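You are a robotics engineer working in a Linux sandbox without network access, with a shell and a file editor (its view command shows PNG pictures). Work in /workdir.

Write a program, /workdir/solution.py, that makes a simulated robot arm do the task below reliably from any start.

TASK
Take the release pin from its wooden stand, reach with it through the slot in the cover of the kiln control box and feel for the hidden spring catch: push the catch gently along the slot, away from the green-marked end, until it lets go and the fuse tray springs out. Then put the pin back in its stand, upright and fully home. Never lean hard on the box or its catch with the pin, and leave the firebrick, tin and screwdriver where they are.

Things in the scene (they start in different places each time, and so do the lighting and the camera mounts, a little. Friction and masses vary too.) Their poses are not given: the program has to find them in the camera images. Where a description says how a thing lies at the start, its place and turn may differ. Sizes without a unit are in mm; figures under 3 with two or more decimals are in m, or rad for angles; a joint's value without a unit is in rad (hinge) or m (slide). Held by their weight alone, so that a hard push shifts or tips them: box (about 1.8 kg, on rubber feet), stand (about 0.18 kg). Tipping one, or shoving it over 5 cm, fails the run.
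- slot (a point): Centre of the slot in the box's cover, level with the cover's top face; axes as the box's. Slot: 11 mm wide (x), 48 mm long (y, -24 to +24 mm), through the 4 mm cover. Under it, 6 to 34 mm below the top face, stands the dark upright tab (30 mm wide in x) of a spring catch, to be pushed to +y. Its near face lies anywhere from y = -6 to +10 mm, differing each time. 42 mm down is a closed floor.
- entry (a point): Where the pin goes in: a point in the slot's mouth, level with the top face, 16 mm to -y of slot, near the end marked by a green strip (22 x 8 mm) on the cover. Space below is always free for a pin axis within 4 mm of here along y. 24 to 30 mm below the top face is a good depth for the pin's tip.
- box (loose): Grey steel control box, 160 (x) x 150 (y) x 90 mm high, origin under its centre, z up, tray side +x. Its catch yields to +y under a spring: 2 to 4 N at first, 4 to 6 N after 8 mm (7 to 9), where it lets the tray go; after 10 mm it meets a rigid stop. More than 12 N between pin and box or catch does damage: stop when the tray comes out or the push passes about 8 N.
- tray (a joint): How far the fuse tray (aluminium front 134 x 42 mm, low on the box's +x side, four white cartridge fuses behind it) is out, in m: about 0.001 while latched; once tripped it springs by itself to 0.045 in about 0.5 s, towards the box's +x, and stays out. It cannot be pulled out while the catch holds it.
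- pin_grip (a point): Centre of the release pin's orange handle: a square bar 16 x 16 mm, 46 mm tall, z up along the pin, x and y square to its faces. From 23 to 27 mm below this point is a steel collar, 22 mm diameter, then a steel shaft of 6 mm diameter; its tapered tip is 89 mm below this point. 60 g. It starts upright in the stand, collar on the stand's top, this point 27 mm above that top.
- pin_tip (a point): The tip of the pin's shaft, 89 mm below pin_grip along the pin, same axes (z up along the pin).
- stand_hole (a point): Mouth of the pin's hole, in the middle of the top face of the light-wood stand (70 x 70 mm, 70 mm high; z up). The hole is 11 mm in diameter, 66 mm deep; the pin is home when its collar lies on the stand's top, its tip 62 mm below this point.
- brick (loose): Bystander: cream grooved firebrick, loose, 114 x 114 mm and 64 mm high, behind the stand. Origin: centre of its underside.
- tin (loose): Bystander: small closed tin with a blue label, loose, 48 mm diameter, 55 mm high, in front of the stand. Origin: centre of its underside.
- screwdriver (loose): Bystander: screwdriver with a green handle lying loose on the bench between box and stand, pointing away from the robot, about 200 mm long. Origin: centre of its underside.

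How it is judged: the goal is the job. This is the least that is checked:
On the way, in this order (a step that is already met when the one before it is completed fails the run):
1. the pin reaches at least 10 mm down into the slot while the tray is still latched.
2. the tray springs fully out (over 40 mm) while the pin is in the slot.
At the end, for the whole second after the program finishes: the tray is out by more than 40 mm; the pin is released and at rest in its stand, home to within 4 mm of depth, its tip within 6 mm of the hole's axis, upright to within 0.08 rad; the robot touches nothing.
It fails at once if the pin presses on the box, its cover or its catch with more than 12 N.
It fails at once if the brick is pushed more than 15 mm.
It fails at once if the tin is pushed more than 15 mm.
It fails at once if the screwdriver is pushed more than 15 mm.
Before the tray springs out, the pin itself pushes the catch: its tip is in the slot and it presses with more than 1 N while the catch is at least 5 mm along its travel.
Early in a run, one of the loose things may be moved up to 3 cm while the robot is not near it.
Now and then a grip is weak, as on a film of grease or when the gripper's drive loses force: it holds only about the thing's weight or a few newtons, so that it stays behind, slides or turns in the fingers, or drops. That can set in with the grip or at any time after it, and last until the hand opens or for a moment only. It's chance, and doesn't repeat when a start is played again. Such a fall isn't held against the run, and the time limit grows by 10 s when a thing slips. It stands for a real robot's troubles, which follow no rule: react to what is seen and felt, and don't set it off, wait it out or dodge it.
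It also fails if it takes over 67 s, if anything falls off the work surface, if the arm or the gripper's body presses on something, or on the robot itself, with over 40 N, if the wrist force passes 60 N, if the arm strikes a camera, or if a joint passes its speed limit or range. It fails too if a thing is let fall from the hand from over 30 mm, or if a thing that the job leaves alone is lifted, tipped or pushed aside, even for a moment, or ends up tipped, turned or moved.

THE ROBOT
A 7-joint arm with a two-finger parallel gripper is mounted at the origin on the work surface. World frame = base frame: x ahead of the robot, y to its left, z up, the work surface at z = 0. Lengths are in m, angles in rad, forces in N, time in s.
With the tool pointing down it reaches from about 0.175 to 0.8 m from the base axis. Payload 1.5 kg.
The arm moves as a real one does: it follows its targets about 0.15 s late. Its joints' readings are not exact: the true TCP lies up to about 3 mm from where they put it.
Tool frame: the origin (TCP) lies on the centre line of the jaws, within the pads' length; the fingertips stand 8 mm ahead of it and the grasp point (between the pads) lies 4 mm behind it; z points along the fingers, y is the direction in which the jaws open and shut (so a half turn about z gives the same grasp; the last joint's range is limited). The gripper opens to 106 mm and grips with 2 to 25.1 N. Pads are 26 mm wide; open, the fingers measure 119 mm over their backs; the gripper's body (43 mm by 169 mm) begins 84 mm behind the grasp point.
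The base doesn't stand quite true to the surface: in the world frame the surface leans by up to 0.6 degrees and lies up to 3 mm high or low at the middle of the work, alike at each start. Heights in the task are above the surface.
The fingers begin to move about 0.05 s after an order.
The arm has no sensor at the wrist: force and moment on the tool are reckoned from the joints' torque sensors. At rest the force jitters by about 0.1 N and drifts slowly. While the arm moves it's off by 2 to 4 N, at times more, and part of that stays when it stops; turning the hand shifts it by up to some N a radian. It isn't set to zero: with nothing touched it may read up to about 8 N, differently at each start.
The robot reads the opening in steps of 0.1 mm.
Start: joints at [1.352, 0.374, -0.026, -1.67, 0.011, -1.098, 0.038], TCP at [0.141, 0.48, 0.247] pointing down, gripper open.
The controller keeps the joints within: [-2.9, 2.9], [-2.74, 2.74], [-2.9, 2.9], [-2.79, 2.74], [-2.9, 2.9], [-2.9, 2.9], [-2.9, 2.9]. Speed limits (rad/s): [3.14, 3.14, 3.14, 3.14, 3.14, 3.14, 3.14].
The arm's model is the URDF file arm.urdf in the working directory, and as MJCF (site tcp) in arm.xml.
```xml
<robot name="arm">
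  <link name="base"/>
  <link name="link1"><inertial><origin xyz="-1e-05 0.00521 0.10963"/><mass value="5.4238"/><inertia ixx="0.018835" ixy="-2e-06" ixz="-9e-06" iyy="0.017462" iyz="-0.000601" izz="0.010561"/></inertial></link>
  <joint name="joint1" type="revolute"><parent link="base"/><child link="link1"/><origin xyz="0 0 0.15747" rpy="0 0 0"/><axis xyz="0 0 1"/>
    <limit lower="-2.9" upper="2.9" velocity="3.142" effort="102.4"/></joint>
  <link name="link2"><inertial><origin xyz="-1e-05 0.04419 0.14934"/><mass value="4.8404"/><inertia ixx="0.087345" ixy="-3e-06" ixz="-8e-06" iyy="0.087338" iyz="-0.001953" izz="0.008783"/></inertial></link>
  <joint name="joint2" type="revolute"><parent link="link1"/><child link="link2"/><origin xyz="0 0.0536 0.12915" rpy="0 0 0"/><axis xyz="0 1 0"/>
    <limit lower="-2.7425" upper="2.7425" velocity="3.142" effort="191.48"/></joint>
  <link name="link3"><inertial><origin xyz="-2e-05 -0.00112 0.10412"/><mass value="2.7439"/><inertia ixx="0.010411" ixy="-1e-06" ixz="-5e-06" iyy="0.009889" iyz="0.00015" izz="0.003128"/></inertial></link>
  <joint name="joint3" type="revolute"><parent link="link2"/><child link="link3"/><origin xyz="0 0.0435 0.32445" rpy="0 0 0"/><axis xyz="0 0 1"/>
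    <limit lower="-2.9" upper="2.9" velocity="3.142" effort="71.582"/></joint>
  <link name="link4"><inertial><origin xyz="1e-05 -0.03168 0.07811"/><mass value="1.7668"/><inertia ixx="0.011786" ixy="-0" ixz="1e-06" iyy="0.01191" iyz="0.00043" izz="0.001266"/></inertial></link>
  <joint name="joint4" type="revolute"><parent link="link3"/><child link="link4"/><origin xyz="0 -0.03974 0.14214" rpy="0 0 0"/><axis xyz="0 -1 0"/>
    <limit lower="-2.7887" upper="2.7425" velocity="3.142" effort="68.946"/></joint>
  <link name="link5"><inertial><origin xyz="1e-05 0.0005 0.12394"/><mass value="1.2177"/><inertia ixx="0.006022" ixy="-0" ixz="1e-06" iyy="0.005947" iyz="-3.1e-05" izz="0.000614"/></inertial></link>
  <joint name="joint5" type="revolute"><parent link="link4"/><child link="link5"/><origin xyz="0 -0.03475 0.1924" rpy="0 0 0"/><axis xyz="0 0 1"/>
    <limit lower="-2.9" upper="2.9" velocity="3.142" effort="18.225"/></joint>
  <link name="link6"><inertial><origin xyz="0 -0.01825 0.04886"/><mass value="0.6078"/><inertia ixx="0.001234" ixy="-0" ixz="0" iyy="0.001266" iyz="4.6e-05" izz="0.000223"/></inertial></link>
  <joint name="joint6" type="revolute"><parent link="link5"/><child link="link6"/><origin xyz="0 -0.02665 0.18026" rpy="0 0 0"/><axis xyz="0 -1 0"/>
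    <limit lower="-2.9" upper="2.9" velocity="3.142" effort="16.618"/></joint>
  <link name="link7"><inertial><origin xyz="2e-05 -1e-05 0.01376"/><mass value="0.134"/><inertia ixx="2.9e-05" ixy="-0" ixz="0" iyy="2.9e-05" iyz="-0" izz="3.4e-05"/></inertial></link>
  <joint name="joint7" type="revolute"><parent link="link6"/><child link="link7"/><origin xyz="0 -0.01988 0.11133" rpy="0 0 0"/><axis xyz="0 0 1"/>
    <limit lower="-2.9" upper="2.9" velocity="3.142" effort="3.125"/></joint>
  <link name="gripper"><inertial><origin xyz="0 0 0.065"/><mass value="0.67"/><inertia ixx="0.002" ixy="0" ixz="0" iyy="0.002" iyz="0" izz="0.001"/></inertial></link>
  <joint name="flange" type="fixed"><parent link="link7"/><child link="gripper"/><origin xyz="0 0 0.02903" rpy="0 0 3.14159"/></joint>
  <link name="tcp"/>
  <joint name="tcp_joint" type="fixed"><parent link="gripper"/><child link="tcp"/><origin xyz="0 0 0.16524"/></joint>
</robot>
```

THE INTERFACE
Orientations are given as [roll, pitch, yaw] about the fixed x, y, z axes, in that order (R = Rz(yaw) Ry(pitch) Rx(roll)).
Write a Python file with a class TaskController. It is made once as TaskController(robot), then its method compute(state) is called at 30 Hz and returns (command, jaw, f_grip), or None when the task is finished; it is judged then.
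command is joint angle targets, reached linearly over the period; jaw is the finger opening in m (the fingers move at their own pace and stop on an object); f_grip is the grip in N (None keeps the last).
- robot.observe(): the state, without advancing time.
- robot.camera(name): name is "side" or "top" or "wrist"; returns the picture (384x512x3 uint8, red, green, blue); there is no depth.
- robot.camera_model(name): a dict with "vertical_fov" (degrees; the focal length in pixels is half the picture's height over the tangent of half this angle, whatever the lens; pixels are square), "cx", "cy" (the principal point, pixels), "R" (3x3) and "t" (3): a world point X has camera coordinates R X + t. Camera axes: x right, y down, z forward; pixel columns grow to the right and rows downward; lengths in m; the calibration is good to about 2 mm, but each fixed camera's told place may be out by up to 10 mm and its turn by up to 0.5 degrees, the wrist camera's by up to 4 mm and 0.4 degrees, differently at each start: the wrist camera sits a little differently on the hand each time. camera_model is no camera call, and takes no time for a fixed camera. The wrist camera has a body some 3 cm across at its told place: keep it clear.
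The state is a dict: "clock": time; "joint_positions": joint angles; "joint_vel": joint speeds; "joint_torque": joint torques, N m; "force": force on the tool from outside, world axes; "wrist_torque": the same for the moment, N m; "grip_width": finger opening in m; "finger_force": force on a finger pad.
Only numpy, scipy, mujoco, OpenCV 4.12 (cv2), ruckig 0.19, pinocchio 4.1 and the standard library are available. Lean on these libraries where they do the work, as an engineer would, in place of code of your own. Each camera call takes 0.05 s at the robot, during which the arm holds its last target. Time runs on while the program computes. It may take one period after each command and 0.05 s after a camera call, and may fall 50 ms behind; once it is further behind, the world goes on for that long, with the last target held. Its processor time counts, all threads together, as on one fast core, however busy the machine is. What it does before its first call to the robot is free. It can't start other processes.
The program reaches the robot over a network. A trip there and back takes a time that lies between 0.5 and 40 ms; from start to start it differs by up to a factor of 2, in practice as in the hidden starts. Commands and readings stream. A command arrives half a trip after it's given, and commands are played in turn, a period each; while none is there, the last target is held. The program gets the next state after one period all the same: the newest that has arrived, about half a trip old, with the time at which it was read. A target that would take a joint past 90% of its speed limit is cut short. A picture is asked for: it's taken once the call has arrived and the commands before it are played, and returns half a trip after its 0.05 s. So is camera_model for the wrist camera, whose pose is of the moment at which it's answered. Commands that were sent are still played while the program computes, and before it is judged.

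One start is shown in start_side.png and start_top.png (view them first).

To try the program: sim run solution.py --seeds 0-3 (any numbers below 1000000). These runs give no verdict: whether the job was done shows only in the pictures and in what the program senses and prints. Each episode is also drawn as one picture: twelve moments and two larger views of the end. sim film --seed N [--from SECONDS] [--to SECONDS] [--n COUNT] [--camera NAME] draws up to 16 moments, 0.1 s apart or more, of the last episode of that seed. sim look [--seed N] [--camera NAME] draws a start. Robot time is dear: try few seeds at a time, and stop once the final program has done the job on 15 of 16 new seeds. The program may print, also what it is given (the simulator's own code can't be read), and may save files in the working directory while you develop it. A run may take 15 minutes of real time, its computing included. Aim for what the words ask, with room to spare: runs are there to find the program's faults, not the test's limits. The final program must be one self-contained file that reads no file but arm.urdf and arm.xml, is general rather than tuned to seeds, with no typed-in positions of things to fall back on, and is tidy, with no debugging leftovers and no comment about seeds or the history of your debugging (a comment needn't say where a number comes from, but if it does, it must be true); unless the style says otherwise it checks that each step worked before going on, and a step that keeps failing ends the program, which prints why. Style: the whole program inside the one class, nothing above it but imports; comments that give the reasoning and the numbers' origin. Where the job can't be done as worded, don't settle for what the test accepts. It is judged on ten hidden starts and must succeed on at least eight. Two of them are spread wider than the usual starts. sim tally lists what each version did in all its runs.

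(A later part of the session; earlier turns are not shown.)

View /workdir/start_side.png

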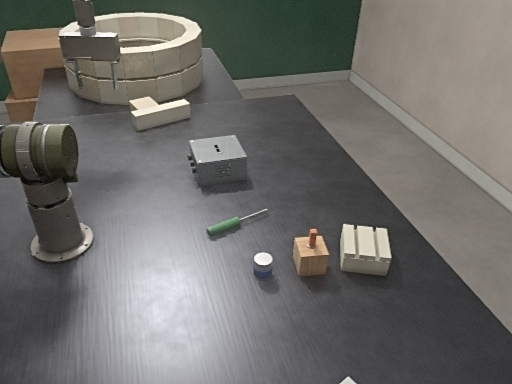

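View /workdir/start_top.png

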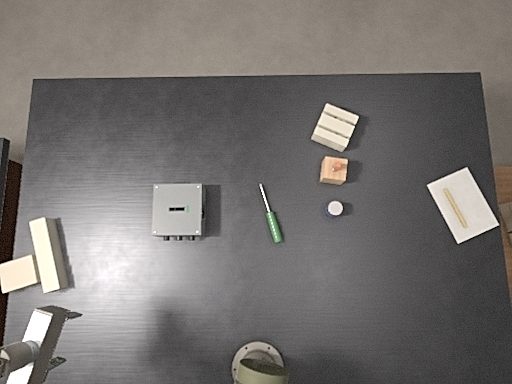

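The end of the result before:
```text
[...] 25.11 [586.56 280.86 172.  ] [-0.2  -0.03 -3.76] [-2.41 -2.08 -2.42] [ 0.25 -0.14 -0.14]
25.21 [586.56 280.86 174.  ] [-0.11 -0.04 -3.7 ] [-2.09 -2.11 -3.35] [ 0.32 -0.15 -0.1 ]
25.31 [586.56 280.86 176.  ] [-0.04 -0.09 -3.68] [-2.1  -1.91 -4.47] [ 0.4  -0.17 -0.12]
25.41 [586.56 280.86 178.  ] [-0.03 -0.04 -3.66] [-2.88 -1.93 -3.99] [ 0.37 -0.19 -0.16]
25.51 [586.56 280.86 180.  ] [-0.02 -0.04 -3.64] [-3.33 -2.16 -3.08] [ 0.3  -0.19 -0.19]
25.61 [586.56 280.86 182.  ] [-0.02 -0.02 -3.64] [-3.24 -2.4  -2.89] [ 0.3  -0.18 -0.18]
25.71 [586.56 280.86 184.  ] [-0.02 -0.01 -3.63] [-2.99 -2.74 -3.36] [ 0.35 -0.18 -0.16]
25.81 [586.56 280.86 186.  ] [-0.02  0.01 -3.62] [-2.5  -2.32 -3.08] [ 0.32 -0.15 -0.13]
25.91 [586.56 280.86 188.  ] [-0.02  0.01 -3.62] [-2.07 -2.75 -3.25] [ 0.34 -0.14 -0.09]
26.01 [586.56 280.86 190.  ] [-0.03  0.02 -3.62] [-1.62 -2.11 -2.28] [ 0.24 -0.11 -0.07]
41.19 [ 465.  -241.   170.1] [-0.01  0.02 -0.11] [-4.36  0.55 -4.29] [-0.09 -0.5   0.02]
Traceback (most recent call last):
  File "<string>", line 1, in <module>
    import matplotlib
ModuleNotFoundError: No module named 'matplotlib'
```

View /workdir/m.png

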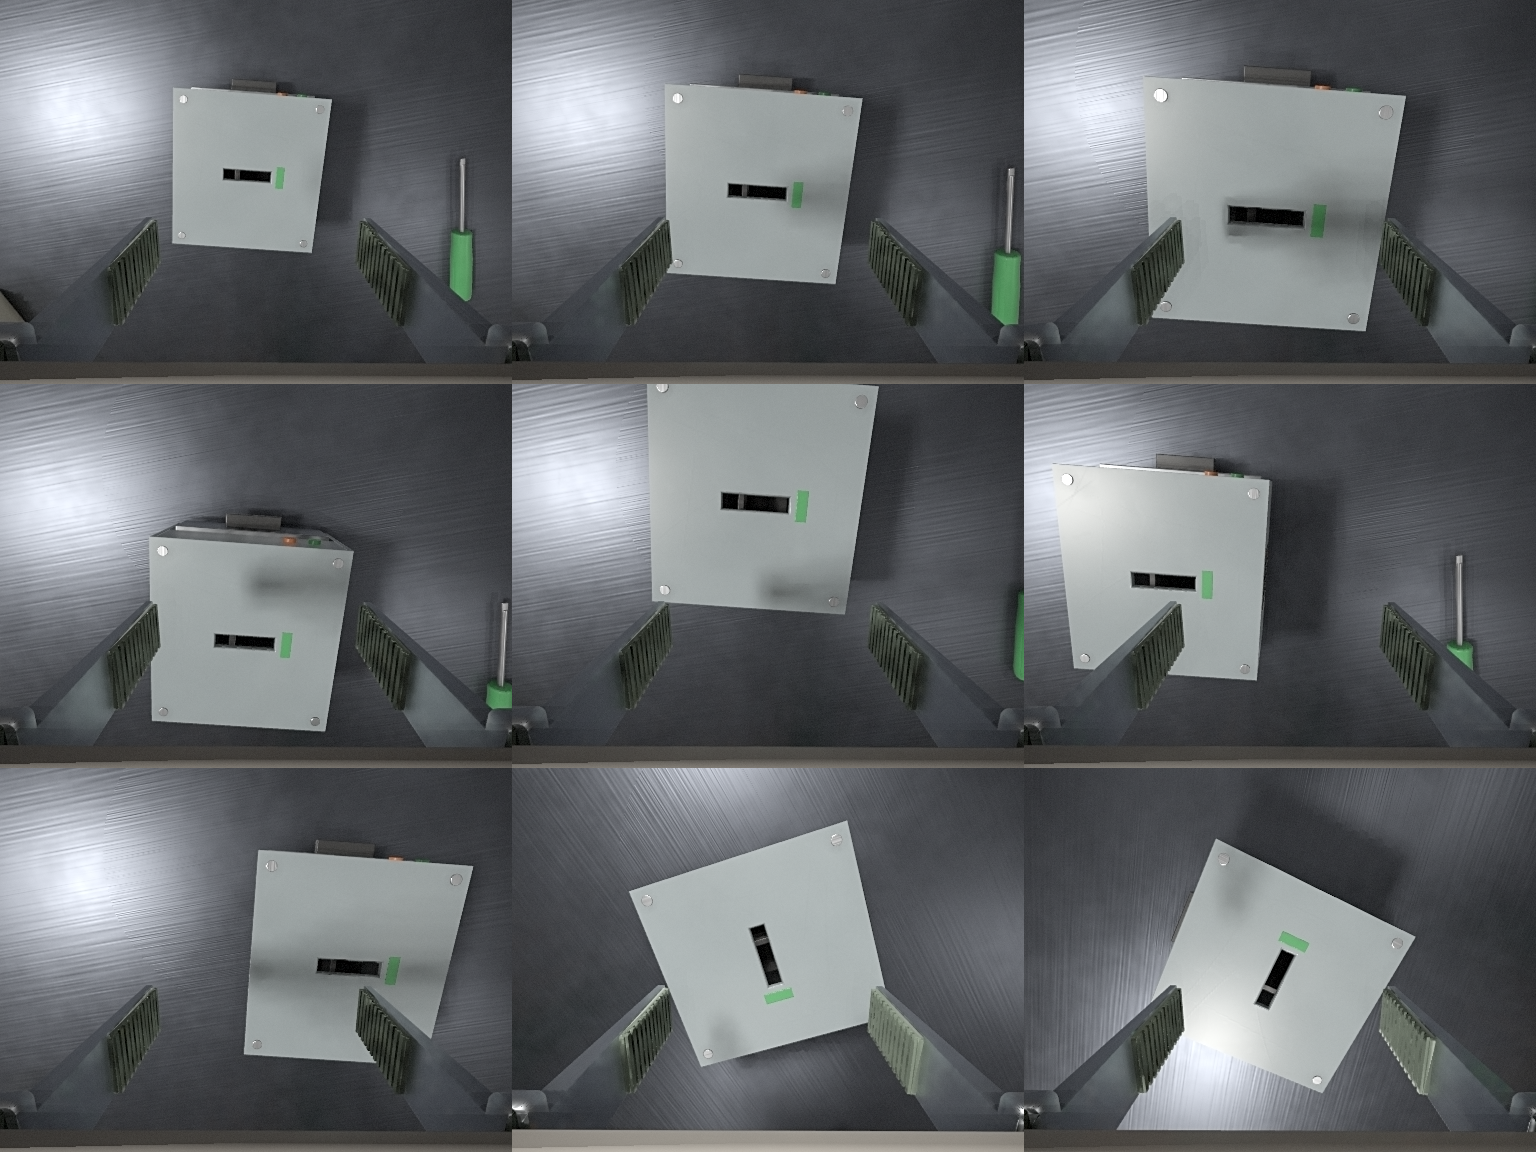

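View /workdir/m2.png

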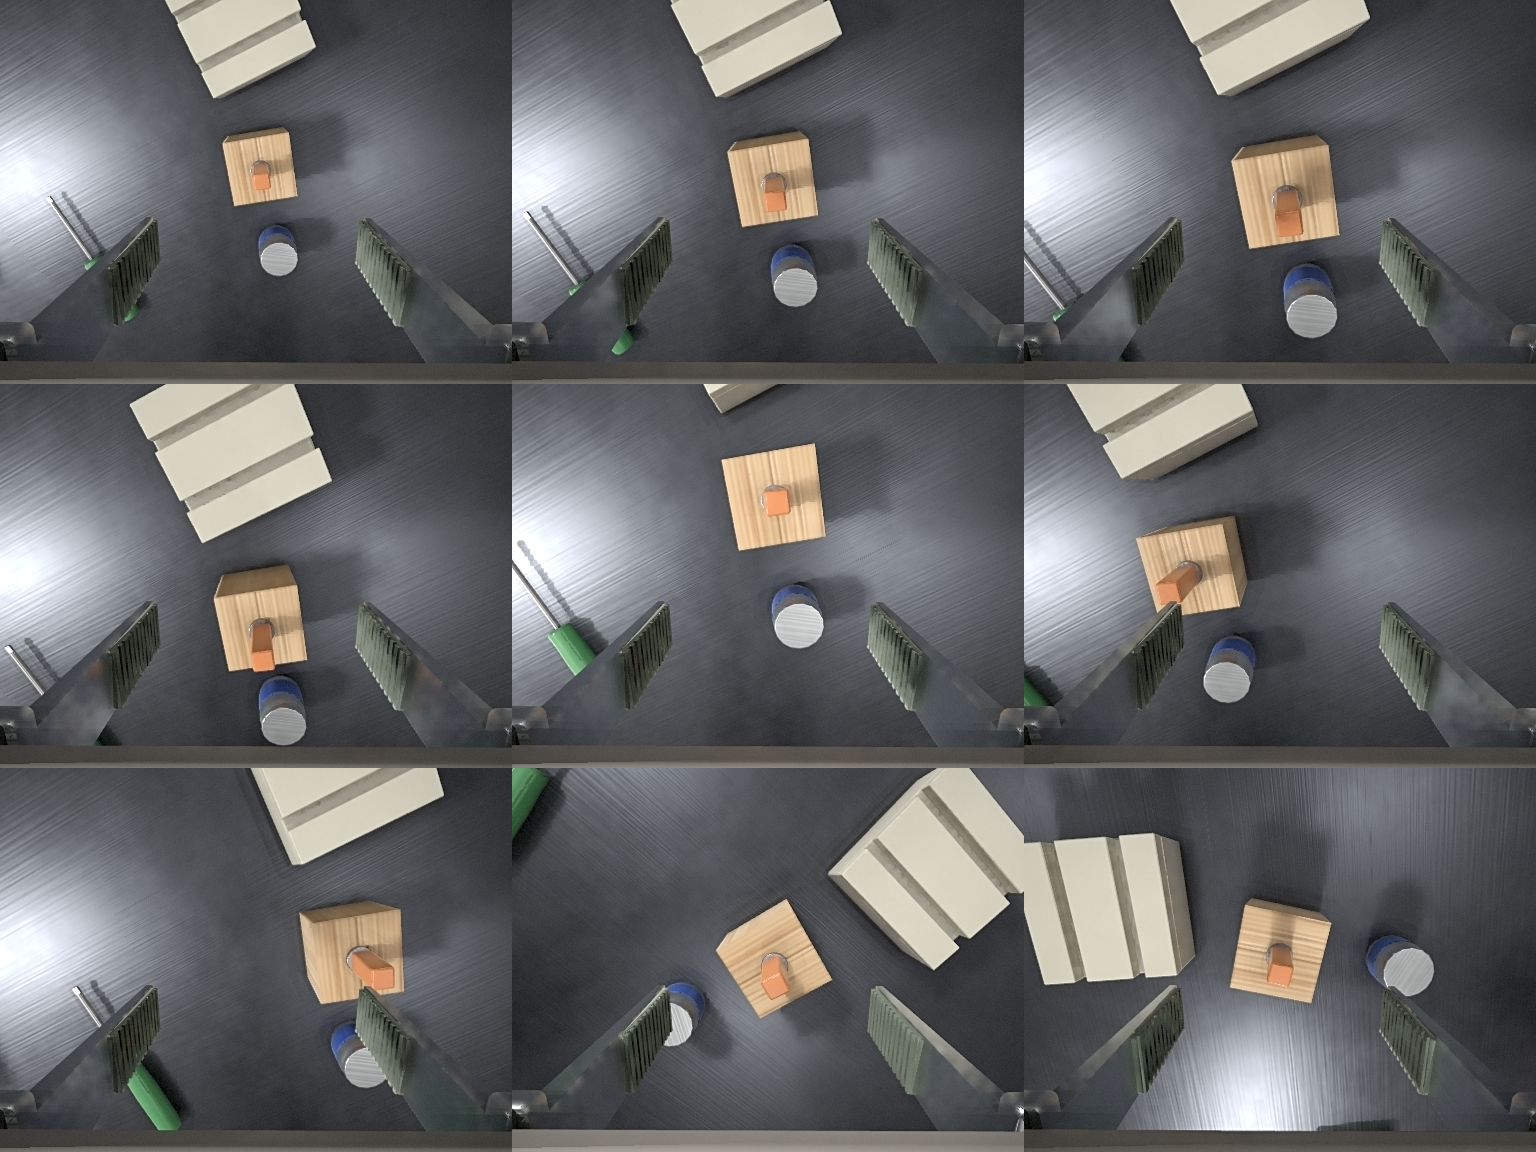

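```bash
cd /workdir; cat > dev/v.py <<'E'
import pickle,cv2,numpy as np
log,shots=pickle.load(open('dev/data_255080.pkl','rb'))
w=[s['img'][...,::-1] for s in shots if s['name']=='wrist']
def z(im,x,y,r=64): return cv2.resize(im[y-r:y+r,x-r:x+r],None,fx=4,fy=4,interpolation=cv2.INTER_NEAREST)
a=[z(w[2],250,216),z(w[11],262,195),z(w[13],262,113)]
def hue(i):
    i=i.astype(float); return np.repeat(np.clip(128+600*(i[...,2]-2*i[...,1]+i[...,0])/(i.sum(2)+30),0,255)[...,None],3,2)
cv2.imwrite('m.png',np.vstack([np.hstack(a),np.hstack([hue(i) for i in a])]))
print(w[13][113,205:320:3,::-1].T)
print(w[13][113,245:285,::-1].T)
E
python dev/v.py
```

View /workdir/m.png

```text
[[ 84  87  82  82 248 246 233 244 220 238 224 207 233 227 216 194 245 250
  252 250 251 249 247 242 162 171 170 163 183 184 187 187 186 191 172  75
   74  72  82]
 [ 86  90  84  77 224 212 197 208 183 199 184 166 194 191 186 163 182 169
  166 164 165 164 162 166 114 141 142 134 154 155 158 157 155 159 146  69
   76  75  84]
 [ 92  95  89  74 196 171 156 167 142 157 142 124 153 151 153 140 142 119
  114 112 113 112 111 120  78 109 110 101 120 121 123 122 119 124 118  64
   80  79  89]]
[[215 205 216 224 255 194 224 236 245 255 245 250 251 254 252 251 251 250
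  250 249 251 249 249 249 248 248 247 248 249 242 194 170 162 173 165 171
  182 185 170 157]
 [180 172 186 197 236 163 183 183 182 213 168 169 166 168 166 165 164 164
  164 163 165 163 164 164 163 163 162 164 168 166 126 112 114 134 132 141
  153 157 142 128]
 [141 135 153 169 213 140 156 149 142 168 120 119 115 116 114 113 112 112
  112 111 113 112 112 112 111 112 111 114 119 120  84  73  78 101 100 109
  122 125 110  96]]
[ WARN:0@0.075] global loadsave.cpp:1063 imwrite_ Unsupported depth image for selected encoder is fallbacked to CV_8U.
```

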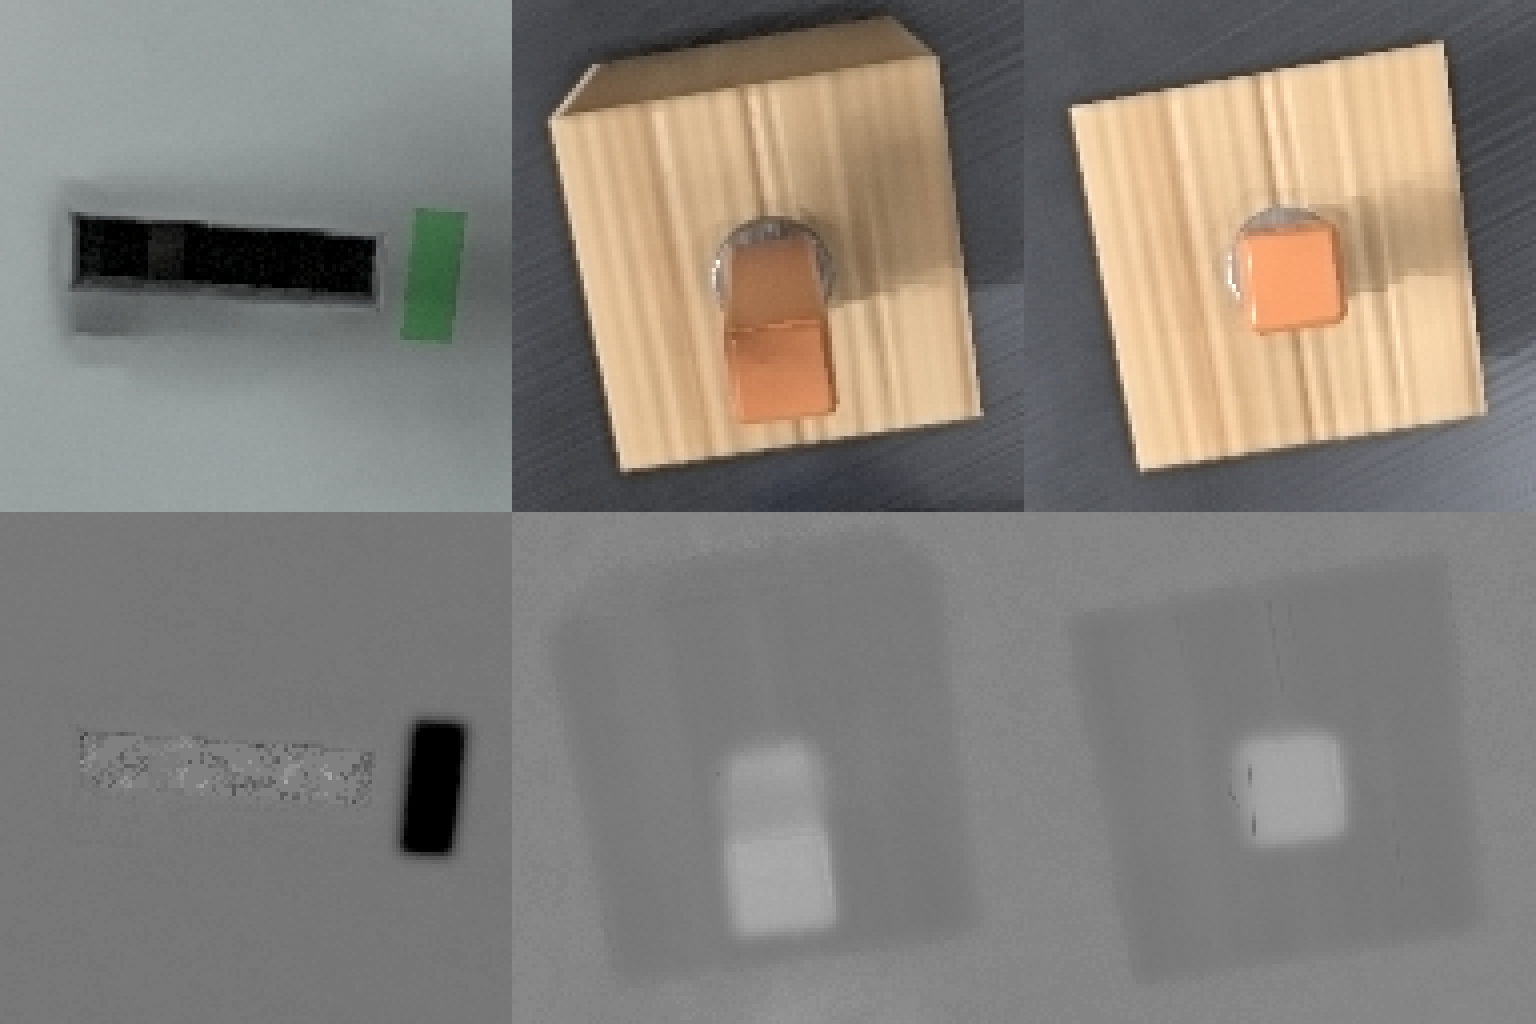

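```bash
cd /workdir; cat > dev/fit0.py <<'E'
import pickle,cv2,numpy as np,itertools,mujoco
from scipy.optimize import least_squares
np.set_printoptions(precision=2,suppress=True,linewidth=160)
log,shots=pickle.load(open('dev/data_255080.pkl','rb'))
m=mujoco.MjModel.from_xml_path('arm.xml'); d=mujoco.MjData(m)
w=[s for s in shots if s['name']=='wrist']
rod=lambda v:cv2.Rodrigues(np.array(v,float))[0]
def cub(c,s): return np.array(c)+np.array(list(itertools.product((-.5,.5),repeat=3)))*s
def proj(X,s,x):
    c=s['cam']; P=(X@c['R'].T+c['t'])@rod(x[3:6]).T+x[:3]
    f=192/np.tan(np.radians(c['vertical_fov']/2))*(1+x[7])
    u=P[:,:2]/P[:,2:]; u=u*(1+x[6]*(u*u).sum(1,keepdims=True))
    return u*f+[c['cx'],c['cy']]
def chan(s,k): return cv2.GaussianBlur(s['img'].astype(np.float32)@np.float32(k),(0,0),.7)
def shapes(x):
    B=lambda X,p:X@(rod([x[8],x[9],0])@rod([0,0,p[3]])).T+p[:3]
    return [(B(cub([0,0,0],[.16+x[25],.15+x[26],0]),x[10:14]),(.3,.6,.1),0,range(9)),
            (B(cub([x[22],-.033+x[23],0],[.022,.008,0]),x[10:14]),(-.5,1,-.5),1,range(9)),
            (B(cub([0,0,-.035],[.07,.07,.07]),x[14:18]),(1,0,-1),1,range(9,18)),
            (B(cub([0,0,.027],[.016,.016,.046]),x[18:22]),(1,-2,1),1,range(9,18))]
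x=np.zeros(27); x[10:14]=[.585,.272,.09,-.23]; x[14:18]=x[18:22]=[.462,-.247,.07,-.32]
sig=np.r_[[.004]*3,[.007]*3,.1,.02,.01,.01,[1]*12,[.003]*5]
import sys
if len(sys.argv)>1: sig[6:8]=1e-6
for rng in (12,8,4,3,2):
    obs=[]
    for k,(X,ch,pol,vs) in enumerate(shapes(x)):
        for v in vs:
            s=w[v]; C=chan(s,ch); uv=proj(X,s,x); h=cv2.convexHull(uv.astype(np.float32),returnPoints=False).ravel()
            W=[];Q=[];N=[]
            for a,b in zip(h,np.roll(h,-1)):
                L=np.linalg.norm(uv[b]-uv[a]); 
                if L<8: continue
                t=np.linspace(3/L,1-3/L,max(2,int(L/6))); wt=np.zeros((len(t),8)); wt[:,a]=1-t; wt[:,b]=t
                n=(uv[b]-uv[a])[::-1]*[1,-1]/L
                if n@(uv[a]-uv.mean(0))<0:n=-n
                p=proj(wt@X,s,x); o=np.arange(-rng-1,rng+1.1,.5)
                pp=(p[:,None]+o[:,None]*n).astype(np.float32)
                pr=cv2.remap(C,pp[...,0],pp[...,1],cv2.INTER_LINEAR,borderMode=cv2.BORDER_REPLICATE)
                g=pr[:,:-2]-pr[:,2:]; g=g if pol else abs(g)
                i=g[:,1:-1].argmax(1)+1; r=np.arange(len(t)); g0,g1,g2=g[r,i-1],g[r,i],g[r,i+1]
                ok=(g1>3)&(g1>=g0)&(g1>=g2); off=o[i+1]+.25*(g0-g2)/(g0-2*g1+g2-1e-6)
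                W.append(wt[ok]);Q.append((p+off[:,None]*n)[ok]);N.append(np.tile(n,(ok.sum(),1)))
            obs.append((k,v,np.vstack(W),np.vstack(Q),np.vstack(N)))
    def parts(x):
        S=shapes(x); return [((proj(W@S[k][0],w[v],x)-Q)*N).sum(1) if len(W) else np.zeros(0) for k,v,W,Q,N in obs]
    x=least_squares(lambda x:np.r_[np.concatenate(parts(x)),x/sig],x,loss='cauchy',f_scale=rng/5,x_scale='jac').x
print('cam',1e3*x[:6],'k1,f',x[6:8]*100,'lean',1e3*x[8:10]);print(1e3*x[10:22].reshape(3,4),1e3*x[22:])
for o,r in zip(obs,parts(x)): print(o[:2],len(r),'%.2f %.2f'%(np.median(r),np.median(abs(r))),end=' | ')
E
python dev/fit0.py; echo; python dev/fit0.py 1
```

```text
cam [ 1.91  3.98  0.2  -1.45  1.17  4.11] k1,f [-0.15 -0.07] lean [-1.71 -7.56]
[[ 588.11  281.52   88.87 -242.87]
 [ 466.13 -246.15   70.22 -310.14]
 [ 465.79 -245.87   66.91 -355.99]] [-0.1  -0.04 -0.    0.59  0.69]
(0, 0) 99 0.00 0.16 | (0, 1) 116 -0.02 0.20 | (0, 2) 146 -0.02 0.15 | (0, 3) 121 -0.06 0.12 | (0, 4) 113 0.01 0.24 | (0, 5) 102 -0.09 0.25 | (0, 6) 121 -0.04 0.11 | (0, 7) 128 0.03 0.08 | (0, 8) 120 0.06 0.09 | (1, 0) 6 0.05 0.07 | (1, 1) 12 -0.02 0.12 | (1, 2) 14 0.03 0.09 | (1, 3) 12 -0.01 0.13 | (1, 4) 14 0.00 0.15 | (1, 5) 12 0.08 0.25 | (1, 6) 12 -0.09 0.25 | (1, 7) 12 0.26 0.28 | (1, 8) 12 0.16 0.21 | (2, 9) 41 -0.11 0.16 | (2, 10) 50 -0.11 0.18 | (2, 11) 60 -0.06 0.12 | (2, 12) 51 -0.23 0.28 | (2, 13) 59 -0.15 0.15 | (2, 14) 53 -0.08 0.24 | (2, 15) 54 0.11 0.26 | (2, 16) 55 -0.11 0.13 | (2, 17) 54 -0.08 0.16 | (3, 9) 10 0.13 0.28 | (3, 10) 14 0.28 0.36 | (3, 11) 18 0.33 0.41 | (3, 12) 20 0.18 0.50 | (3, 13) 15 0.10 0.28 | (3, 14) 13 0.31 0.31 | (3, 15) 17 1.13 1.13 | (3, 16) 15 1.04 1.04 | (3, 17) 12 0.56 0.56 | 
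cam [ 1.88  4.06  0.2  -1.45  1.31  4.02] k1,f [-0. -0.] lean [-1.84 -7.92]
[[ 588.1   281.53   88.57 -242.97]
 [ 466.14 -246.15   69.99 -309.94]
 [ 465.82 -245.87   66.62 -355.38]] [-0.09 -0.03  0.    0.66  0.73]
(0, 0) 99 0.02 0.16 | (0, 1) 116 -0.02 0.20 | (0, 2) 146 -0.04 0.16 | (0, 3) 122 -0.06 0.12 | (0, 4) 113 0.02 0.22 | (0, 5) 103 -0.06 0.24 | (0, 6) 121 -0.03 0.11 | (0, 7) 128 0.02 0.07 | (0, 8) 120 0.05 0.09 | (1, 0) 6 0.20 0.20 | (1, 1) 12 0.04 0.18 | (1, 2) 14 0.02 0.10 | (1, 3) 12 0.00 0.13 | (1, 4) 14 0.03 0.17 | (1, 5) 12 0.09 0.31 | (1, 6) 12 -0.09 0.26 | (1, 7) 12 0.11 0.26 | (1, 8) 12 0.16 0.16 | (2, 9) 41 -0.09 0.10 | (2, 10) 50 -0.11 0.18 | (2, 11) 60 -0.11 0.15 | (2, 12) 51 -0.18 0.24 | (2, 13) 59 -0.19 0.19 | (2, 14) 53 0.00 0.19 | (2, 15) 54 0.02 0.27 | (2, 16) 55 -0.06 0.12 | (2, 17) 54 -0.10 0.17 | (3, 9) 10 0.03 0.20 | (3, 10) 14 0.35 0.41 | (3, 11) 17 0.13 0.39 | (3, 12) 20 0.12 0.34 | (3, 13) 15 0.27 0.33 | (3, 14) 11 0.32 0.32 | (3, 15) 17 1.15 1.15 | (3, 16) 14 0.62 0.62 | (3, 17) 12 0.41 0.53 |
```

```bash
cd /workdir; cat > dev/nom.py <<'E'
import itertools

import cv2
import mujoco
import numpy as np
from scipy.optimize import least_squares


class TaskController:
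    class Fault(Exception):
        pass
    DT = 1 / 30
    BRIGHT, GREEN, WOOD, ORANGE = (0.3, 0.6, 0.1), (-0.5, 1, -0.5), (1, 0, -1), (1, -2, 1)

    def __init__(self, robot):
        cv2.setNumThreads(1)
        self.robot = robot
        self.model = mujoco.MjModel.from_xml_path("arm.xml")
        self.data = mujoco.MjData(self.model)
        self.box_shape = [(self.cuboid((0, 0, 0), (0.1605, 0.1505, 0)), self.BRIGHT),
                          (self.cuboid((0, -0.033, 0), (0.022, 0.008, 0)), self.GREEN)]
        self.stand_shape = [(self.cuboid((0, 0, -0.035), (0.07, 0.07, 0.07)), self.WOOD)]
        self.pin_shape = [(self.cuboid((0, 0, 0), (0.016, 0.016, 0.046), 0.001), self.ORANGE)]
        self.state = robot.observe()
        self.q = np.array(self.state["joint_positions"])
        self.jaw, self.grip = 0.08, 25.0
        self.job = self.run()

    def compute(self, state):
        self.state = state
        try:
            next(self.job)
        except StopIteration:
            return None
        except self.Fault as fault:
            print("Stopped:", fault)
            return None
        return self.q.copy(), self.jaw, self.grip

    @staticmethod
    def frame(position=(0, 0, 0), turn=(0, 0, 0)):
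        T = np.eye(4)
        T[:3, :3] = cv2.Rodrigues(np.array(turn, float))[0]
        T[:3, 3] = position
        return T

    @staticmethod
    def apply(T, points):
        return np.asarray(points) @ T[:3, :3].T + T[:3, 3]

    @staticmethod
    def yaw(T):
        return np.arctan2(T[1, 0], T[0, 0])

    @staticmethod
    def cuboid(centre, size, bevel=0.0):
        signs = np.array(list(itertools.product((-0.5, 0.5), repeat=3)))
        points = [signs * (size - 2 * bevel * (1 - axis)) for axis in np.eye(3)]
        return np.unique(np.vstack(points) + 0.0, axis=0) + centre

    def down(self, position, yaw):
        return self.frame(position, (0, 0, yaw)) @ self.frame(turn=(np.pi, 0, 0))

    def fk(self, q):
        self.data.qpos[:] = q
        mujoco.mj_kinematics(self.model, self.data)
        T = np.eye(4)
        T[:3, :3], T[:3, 3] = self.data.site_xmat[0].reshape(3, 3), self.data.site_xpos[0]
        return T

    def ik(self, goal, q):
        J, weight = np.zeros((6, 7)), np.array([1, 1, 0.05, 1, 0.3, 1, 1])
        for _ in range(30):
            T = self.fk(q)
            error = np.r_[goal[:3, 3] - T[:3, 3], cv2.Rodrigues(goal[:3, :3] @ T[:3, :3].T)[0].ravel()]
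            if np.abs(error).max() < 2e-5:
                return q
            mujoco.mj_comPos(self.model, self.data)
            mujoco.mj_jacSite(self.model, self.data, J[:3], J[3:], 0)
            step = (J * weight).T @ np.linalg.solve((J * weight) @ J.T + 1e-6 * np.eye(6), error)
            q = q + step * min(1, 0.3 / np.abs(step).max())
        raise self.Fault("a pose is out of the arm's reach")

    def move(self, goal, speed=0.4):
        start = self.fk(self.q)
        a0, a1 = (np.arctan2(T[1, 3], T[0, 3]) for T in (start, goal))
        A, B = self.frame(turn=(0, 0, -a0)) @ start, self.frame(turn=(0, 0, -a1)) @ goal
        turn = cv2.Rodrigues(B[:3, :3] @ A[:3, :3].T)[0].ravel()
        length = np.linalg.norm(goal[:3, 3] - start[:3, 3])
        angle = max(np.linalg.norm(turn), abs(a1 - a0))
        n = int(max(length / speed, 2 * np.sqrt(length), angle / 1.1, 0.2) / self.DT) + 1
        for u in np.arange(1, n + 1) / n:
            s = u ** 3 * (10 - 15 * u + 6 * u * u)
            T = self.frame(turn=s * turn) @ A
            T[:3, 3] = (1 - s) * A[:3, 3] + s * B[:3, 3]
            self.q = self.ik(self.frame(turn=(0, 0, a0 + s * (a1 - a0))) @ T, self.q)
            yield

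    def wait(self, seconds):
        for _ in range(round(seconds / self.DT)):
            yield

    def settle(self):
        yield from self.wait(0.27)
        for _ in range(15):
            if np.linalg.norm(self.tool()[:3, 3] - self.fk(self.q)[:3, 3]) < 0.0004:
                break
            yield

    def tool(self):
        return self.fk(self.state["joint_positions"])

    def camera_pose(self, name):
        model = self.robot.camera_model(name)
        T = np.eye(4)
        T[:3, :3], T[:3, 3] = model["R"], model["t"]
        f = 192 / np.tan(np.radians(model["vertical_fov"]) / 2)
        return np.linalg.inv(T), np.array([[f, 0, model["cx"]], [0, f, model["cy"]], [0, 0, 1]])

    def picture(self):
        image = self.robot.camera("wrist")
        self.state = self.robot.observe()
        return {"image": image.astype(np.float32), "tool": self.tool(), "K": self.K, "jaw": self.state["grip_width"]}

    def look(self, goal):
        yield from self.move(goal)
        yield from self.settle()
        return self.picture()

    def camera(self, view):
        return view["pose"] if "pose" in view else view["tool"] @ self.mount

    def project(self, view, points, camera=None):
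        camera = self.camera(view) if camera is None else camera
        P = (np.asarray(points) - camera[:3, 3]) @ camera[:3, :3] @ view["K"].T
        return P[..., :2] / P[..., 2:]

    def rectify(self, view, plane, half, step):
        """Picture of a plane; columns along its x, rows along its y."""
        M = view["K"] @ (np.linalg.inv(self.camera(view)) @ plane @ self.frame((-half[0], -half[1], 0)))[:3]
        size = tuple(int(2 * h / step) + 1 for h in half)
        return cv2.warpPerspective(view["image"], M[:, [0, 1, 3]] * (step, step, 1), size,
                                   flags=cv2.INTER_LINEAR | cv2.WARP_INVERSE_MAP)

    def spot_box(self, view, centre, half, step):
        plane = self.frame((*centre, 0.09))
        image = self.rectify(view, plane, half, step)
        grey, green = image @ np.float32(self.BRIGHT), image @ np.float32(self.GREEN)
        n = int(0.04 / step)
        u, v = np.meshgrid(*[np.arange(-n, n + 1) * step] * 2)
        best = (0.6, None)
        for yaw in np.radians(np.arange(-90, 90, 6)):
            x, y = u * np.cos(yaw) + v * np.sin(yaw), v * np.cos(yaw) - u * np.sin(yaw)
            slot = np.clip((0.0055 - abs(x)) / step + 0.5, 0, 1) * np.clip((0.024 - abs(y)) / step + 0.5, 0, 1)
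            _, score, _, (i, j) = cv2.minMaxLoc(cv2.matchTemplate(grey, np.float32(-slot), cv2.TM_CCOEFF_NORMED))
            patch = green[j:j + 2 * n + 1, i:i + 2 * n + 1]
            ends = [patch[(abs(x) < 0.009) & (abs(y - end) < 0.004)].mean() for end in (-0.033, 0.033)]
            if score > best[0] and abs(ends[0] - ends[1]) > 4:
                place = np.array([i + n, j + n]) * step - half
                best = (score, plane @ self.frame((*place, 0), (0, 0, yaw + np.pi * (ends[1] > ends[0]))))
        if best[1] is None:
            raise self.Fault("no slot")
        return best[1]

    def spot_stand(self, view, centre, half, step):
        plane = self.frame((*centre, 0.07))
        image = self.rectify(view, plane, half, step)
        total = image.sum(2) + 30
        wood = ((image[..., 0] - image[..., 1]) > 0.03 * total) & ((image[..., 0] - image[..., 2]) > 0.08 * total)
        n = int(0.06 / step)
        u, v = np.meshgrid(*[np.arange(-n, n + 1) * step] * 2)
        best = (0.5, None)
        for yaw in np.radians(np.arange(-45, 45, 6)):
            x, y = u * np.cos(yaw) + v * np.sin(yaw), v * np.cos(yaw) - u * np.sin(yaw)
            top = np.maximum(abs(x), abs(y)) < 0.035
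            _, score, _, (i, j) = cv2.minMaxLoc(cv2.matchTemplate(np.float32(wood), np.float32(top), cv2.TM_CCORR_NORMED))
            if score > best[0]:
                best = (score, plane @ self.frame((*(np.array([i + n, j + n]) * step - half), 0), (0, 0, yaw)))
        if best[1] is None:
            raise self.Fault("no stand")
        return best[1]

    def edges(self, view, points, colour, reach):
        if colour not in view:
            view[colour] = cv2.GaussianBlur(view["image"] @ np.float32(colour), (0, 0), 0.7)
        uv = self.project(view, points)
        hull = cv2.convexHull(np.float32(uv), returnPoints=False).ravel()
        along, normal = [], []
        for a, b in zip(hull, np.roll(hull, -1)):
            length = np.linalg.norm(uv[b] - uv[a])
            if length > 8:
                t = np.linspace(3 / length, 1 - 3 / length, int(np.clip(length / 3, 2, 24)))[:, None]
                along.append((1 - t) * points[a] + t * points[b])
                n = (uv[b] - uv[a])[::-1] * (1, -1) / length
                normal.append(np.tile(n * np.sign(n @ (uv[a] - uv.mean(0))), (len(t), 1)))
        along, normal = np.vstack(along), np.vstack(normal)
        pixel, offsets = self.project(view, along), np.arange(-reach - 1, reach + 1.1, 0.5)
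        grid = np.float32(pixel[:, None] + offsets[:, None] * normal[:, None])
        profile = cv2.remap(view[colour], grid[..., 0], grid[..., 1], cv2.INTER_LINEAR, borderMode=cv2.BORDER_REPLICATE)
        drop = profile[:, :-2] - profile[:, 2:]
        drop = abs(drop) if colour == self.BRIGHT else drop
        i = drop[:, 1:-1].argmax(1) + 1
        g0, g1, g2 = (drop[np.arange(len(i)), i + k] for k in (-1, 0, 1))
        found = (g1 > 3) & (g1 >= g0) & (g1 >= g2)
        shift = offsets[i + 1] + 0.25 * (g0 - g2) / np.minimum(g0 - 2 * g1 + g2, -1e-6)
        return along[found], (pixel + shift[:, None] * normal)[found], normal[found], len(found)

    def fit(self, views, shape, guess, spread, reaches=(8, 4, 2), calibrate=False):
        sigma = np.r_[spread, [0.003] * 3 + [0.005] * 3 if calibrate else []]
        x = np.zeros(len(sigma))

        def poses(x):
            d = x * sigma
            return guess @ self.frame(d[:3], d[3:6]), self.told_mount @ self.frame(d[6:9], d[9:]) if calibrate else self.mount

        def misfit(x):
            pose, mount = poses(x)
            return np.concatenate([((self.project(view, self.apply(pose, points), view["tool"] @ mount) - pixel) * normal).sum(1)
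                                   for view, points, pixel, normal in seen])

        for reach in reaches:
            pose, self.mount = poses(x)
            seen, sought = [], 0
            for view, (points, colour) in itertools.product(views, shape):
                along, pixel, normal, count = self.edges(view, self.apply(pose, points), colour, reach)
                seen.append((view, self.apply(np.linalg.inv(pose), along), pixel, normal))
                sought += count
            scale = reach / 4
            def cost(x):
                r = misfit(x)
                return np.r_[np.sign(r) * scale * np.sqrt(np.log1p((r / scale) ** 2)), x]
            x = least_squares(cost, x, method="lm", ftol=1e-3, xtol=1e-3).x
        pose, self.mount = poses(x)
        share = (abs(misfit(x)) < 1).sum() / sought
        print('fit %.2f'%self.state['clock'], np.round(pose[:3,3]*1e3,1), np.round(cv2.Rodrigues(pose[:3,:3])[0].ravel(),3), round(share,2), np.round(x[6:]*sigma[6:]*1e3,1))
        return pose, share

    def run(self):
        camera, self.K = self.camera_pose("wrist")
        self.mount = self.told_mount = np.linalg.inv(self.tool()) @ camera
        pose, K = self.camera_pose("top")
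        top = {"image": self.robot.camera("top").astype(np.float32), "pose": pose, "K": K}
        box = self.spot_box(top, (0.5, 0), (0.35, 0.55), 0.003)
        stand = self.spot_stand(top, (0.5, 0), (0.35, 0.55), 0.004)
        print(box[:3,3],self.yaw(box),stand[:3,3],self.yaw(stand),self.robot.observe()['clock'])
        def over(p, yaw, z, back=0.066):
            return self.down((p[0, 3] - back * np.cos(yaw), p[1, 3] - back * np.sin(yaw), z), yaw)
        S = (0.01, 0.01, 0.004, 0.006, 0.006, 0.2)
        v1 = yield from self.look(over(stand, self.yaw(stand) + 1.4, 0.2))
        stand = self.spot_stand(v1, stand[:2, 3], (0.12, 0.12), 0.002)
        stand, _ = self.fit([v1], self.stand_shape, stand, S)
        v2 = yield from self.look(over(stand, self.yaw(stand), 0.15))
        stand, _ = self.fit([v1, v2], self.stand_shape, stand, S, (14, 8, 4, 2), calibrate=True)
        pin, _ = self.fit([v1, v2], self.pin_shape, stand @ self.frame((0, 0, 0.027)), (0.003, 0.003, 0.001, 0.002, 0.002, 0.5))
        self.jaw=0.05
        v3 = yield from self.look(over(pin, self.yaw(pin), 0.14, 0))
        stand, _ = self.fit([v1, v2, v3], self.stand_shape, stand, S, (3, 2), calibrate=True)
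        pin, _ = self.fit([v1, v2, v3], self.pin_shape, pin, (0.003, 0.003, 0.001, 0.002, 0.002, 0.5))
        grasp = over(pin, self.yaw(pin), stand[2, 3] + 0.027 - 0.009, 0)
        yield from self.look(grasp)
        self.jaw = 0
        yield from self.wait(0.8)
        self.picture()
        yield from self.look(self.frame((0, 0, 0.02)) @ grasp)
        yield from self.look(self.frame((0, 0, 0.11)) @ grasp)
        v = yield from self.look(over(box, self.yaw(box), 0.2, 0.05))
        box = self.spot_box(v, box[:2, 3], (0.1, 0.1), 0.002)
        box, _ = self.fit([v], self.box_shape, box, S, (12, 6, 3, 2))
        entry = box @ self.frame((0, -0.016, 0))
        w = yield from self.look(over(entry, self.yaw(box), entry[2, 3] + 0.08 + 0.008, 0))
        box, _ = self.fit([v, w], self.box_shape, box, S, (3, 2))
        entry = box @ self.frame((0, -0.016, 0))
        T = over(entry, self.yaw(box), entry[2, 3] + 0.08 + 0.008, 0)
        for i in range(72):
            T = self.frame((0, 0, -0.0005)) @ T
            self.q = self.ik(T, self.q)
            yield
        yield from self.wait(0.3)
        base = self.state['force'].copy()
        ref = None
        for i in range(170):
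            if i % 4 == 0:
                v = self.picture()
                a = self.rectify(v, box @ self.frame((0.115, 0, -0.06)), (0.02, 0.06), 0.002).mean(2)
                ref = a if ref is None else ref
                f = (base - self.state['force']) @ box[:3, 1]
                if i%8==0: print(i * 0.2, np.round(f, 1), np.round(abs(a - ref).mean(), 1), self.state['grip_width'], self.state['finger_force'])
                if abs(a - ref).mean() > 15: break
            if (base - self.state['force']) @ box[:3, 1] > 8: break
            T = self.frame(box[:3, 1] * 0.0002) @ T
            self.q = self.ik(T, self.q)
            yield
        yield from self.wait(0.3)
        self.picture()
        T = self.frame(box[:3, 1] * -0.012) @ T
        yield from self.look(T)
        yield from self.move(self.frame((0, 0, 0.055)) @ T)
        v = yield from self.look(over(stand, self.yaw(grasp), 0.2, 0.05))
        self.fit([v], self.stand_shape, stand, S)
        v = yield from self.look(self.frame((0, 0, 0.07)) @ grasp)
        self.fit([v], self.stand_shape, stand, S)
        yield from self.move(grasp, 0.04)
        yield from self.settle()
        self.jaw = 0.06
        yield from self.wait(0.5)
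        yield from self.look(self.frame((0, 0, 0.07)) @ grasp)
E
cat > dev/mk.py <<'E'
"""Wraps a program with logging: python dev/mk.py src [extra] -> dev/run.py"""
import sys
src=open(sys.argv[1]).read().replace('class TaskController:','class Base:')
extra=open(sys.argv[2]).read() if len(sys.argv)>2 else 'class Mid(Base): pass\n'
open('dev/run.py','w').write(src+'\n'+extra+'''
import pickle
class TaskController(Mid):
    def __init__(s,robot):
        s.log=[]; s.shots=[]
        class R:
            observe=staticmethod(robot.observe); camera_model=staticmethod(robot.camera_model)
            @staticmethod
            def camera(n):
                i=robot.camera(n); s.shots.append(dict(name=n,img=i,st=robot.observe(),mount=getattr(s,'mount',None))); return i
        s.id=int(abs(robot.camera_model('top')['t'][1])*1e6)%100000
        print('id',s.id)
        super().__init__(R)
    def compute(s,st):
        r=None
        try:
            r=super().compute(st); s.log.append((st,s.q.copy(),s.jaw))
        finally:
            if r is None or (st['clock']>66 and len(s.log)%60==0):
                keep={k:v for k,v in s.__dict__.items() if isinstance(v,np.ndarray)}
                pickle.dump((s.log,s.shots,keep,{n:s.robot.camera_model(n) for n in ('top','side')}),open('dev/log_%d.pkl'%s.id,'wb'))
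        return r
''')
E
python dev/mk.py dev/nom.py; sim run dev/run.py --seeds 1,3
```

```text
seed 1: ran (34.02 s)
  peaks (forces smoothed over 0.04 s; joint_speed as a share of its limit): {'wrist_N': 3.82, 'joint_speed': 0.61}
  printed:
    id 46411
    [ 0.552 -0.112  0.09 ] 0.3141592653589793 [0.658 0.23  0.07 ] -0.15707963267948966 0.1167
    fit 2.51 [670.6 221.5  73. ] [-0.     0.    -0.061] 1.0 []
    fit 4.43 [673.4 224.   72.4] [-0.   -0.   -0.06] 1.0 [ 1.7 -2.5 -1.   2.1  0.2 -0. ]
    fit 4.43 [672.9 224.   98.6] [-0.    -0.001 -0.152] 0.96 []
    fit 5.59 [673.4 223.8  72.1] [-0.001 -0.004 -0.064] 0.97 [ 1.8 -3.1 -1.  -0.4 -0.6  3.4]
    fit 5.59 [673.  223.8  97.3] [-0.    -0.001 -0.162] 0.94 []
    fit 11.27 [ 584.2 -136.4   92.3] [-0.    -0.003  0.268] 0.8 []
    fit 12.60 [ 584.2 -136.2   92.6] [-0.    -0.008  0.268] 0.76 []
    0.0 0.1 0.0 0.01584 25.000021755695343
    1.6 0.1 1.5 0.01584 24.999793767929077
    3.2 0.2 1.5 0.01584 24.999782145023346
    4.800000000000001 0.5 1.4 0.01584 24.9998277425766
    6.4 0.0 1.5 0.01584 25.000139772892
    8.0 0.2 1.5 0.01584 24.999863505363464
    9.600000000000001 -0.3 1.6 0.01584 24.99995470046997
    11.200000000000001 0.3 1.7 0.01584 25.000019073486328
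    12.8 1.4 1.8 0.01584 25.000037848949432
    14.4 2.0 1.8 0.01584 24.999857246875763
    16.0 2.3 2.0 0.01584 25.00023365020752
    17.6 2.3 2.1 0.01584 24.999990463256836
    19.200000000000003 3.5 2.2 0.01584 25.00018537044525
    20.8 5.3 2.2 0.01584 25.010120272636414
    22.400000000000002 5.6 2.3 0.01584 25.015713572502136
    24.0 6.0 2.5 0.01584 25.02200871706009
    25.6 5.7 2.5 0.01584 25.027553737163544
    27.200000000000003 5.5 2.6 0.01584 25.035280287265778
    fit 27.47 [672.2 223.7  72.8] [-0.001 -0.004 -0.063] 1.0 []
    fit 28.87 [672.5 223.4  72.5] [-0.001 -0.004 -0.065] 0.82 []
seed 3: ran (33.06 s)
  peaks (forces smoothed over 0.04 s; joint_speed as a share of its limit): {'wrist_N': 3.91, 'joint_speed': 0.62}
  printed:
    id 35679
    [ 0.549 -0.097  0.09 ] 0.0 [0.554 0.138 0.07 ] -0.15707963267948966 0.1083
    fit 2.42 [560.1 152.3  73. ] [ 0.    -0.    -0.239] 1.0 []
    fit 4.55 [559.4 154.1  72.6] [ 0.    -0.    -0.238] 1.0 [-1.  -1.3 -0.6 -0.  -0.9 -0.3]
    fit 4.55 [559.4 154.   99.3] [ 0.    -0.    -0.275] 0.88 []
    fit 5.70 [559.5 153.9  72.3] [ 0.002 -0.006 -0.237] 1.0 [-1.1 -2.4 -0.8 -4.4  0.5 -1. ]
    fit 5.70 [559.8 153.9  98. ] [ 0.001 -0.    -0.262] 0.78 []
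    fit 11.93 [569.1 -96.5  93.1] [-0.    -0.001  0.051] 0.79 []
    fit 13.02 [569.3 -96.5  93.6] [-0.001 -0.001  0.051] 0.77 []
    0.0 0.1 0.0 0.01584 24.999977946281433
    1.6 0.2 1.4 0.01584 25.000279247760773
    3.2 0.3 1.9 0.01584 24.999474585056305
    4.800000000000001 0.0 2.2 0.01584 25.000160336494446
    6.4 -0.8 2.6 0.01584 24.99994397163391
    8.0 -1.1 3.1 0.01584 24.999892115592957
    9.600000000000001 0.2 3.7 0.01584 25.000071823596954
    11.200000000000001 -0.1 4.2 0.01584 25.00017911195755
    12.8 0.3 4.7 0.01584 25.00012457370758
    14.4 0.9 5.2 0.01584 24.999825060367584
    16.0 0.3 5.7 0.01584 24.999853670597076
    17.6 1.0 6.0 0.01584 25.002460777759552
    19.200000000000003 2.3 6.4 0.01584 25.013101994991302
    20.8 3.2 6.8 0.01584 25.019403398036957
    22.400000000000002 3.7 7.4 0.01584 25.0262913107872
    24.0 3.6 7.9 0.01584 25.033544898033142
    25.6 2.8 15.9 0.01584 25.030377209186554
    fit 26.73 [558.3 154.   73.2] [ 0.002 -0.005 -0.236] 1.0 []
    fit 27.95 [558.5 153.7  73.1] [ 0.003 -0.005 -0.237] 0.78 []
seed 1 drawn, picture: /workdir/pics/film_5_1.png
seed 3 drawn, picture: /workdir/pics/film_5_3.png
2 run
```

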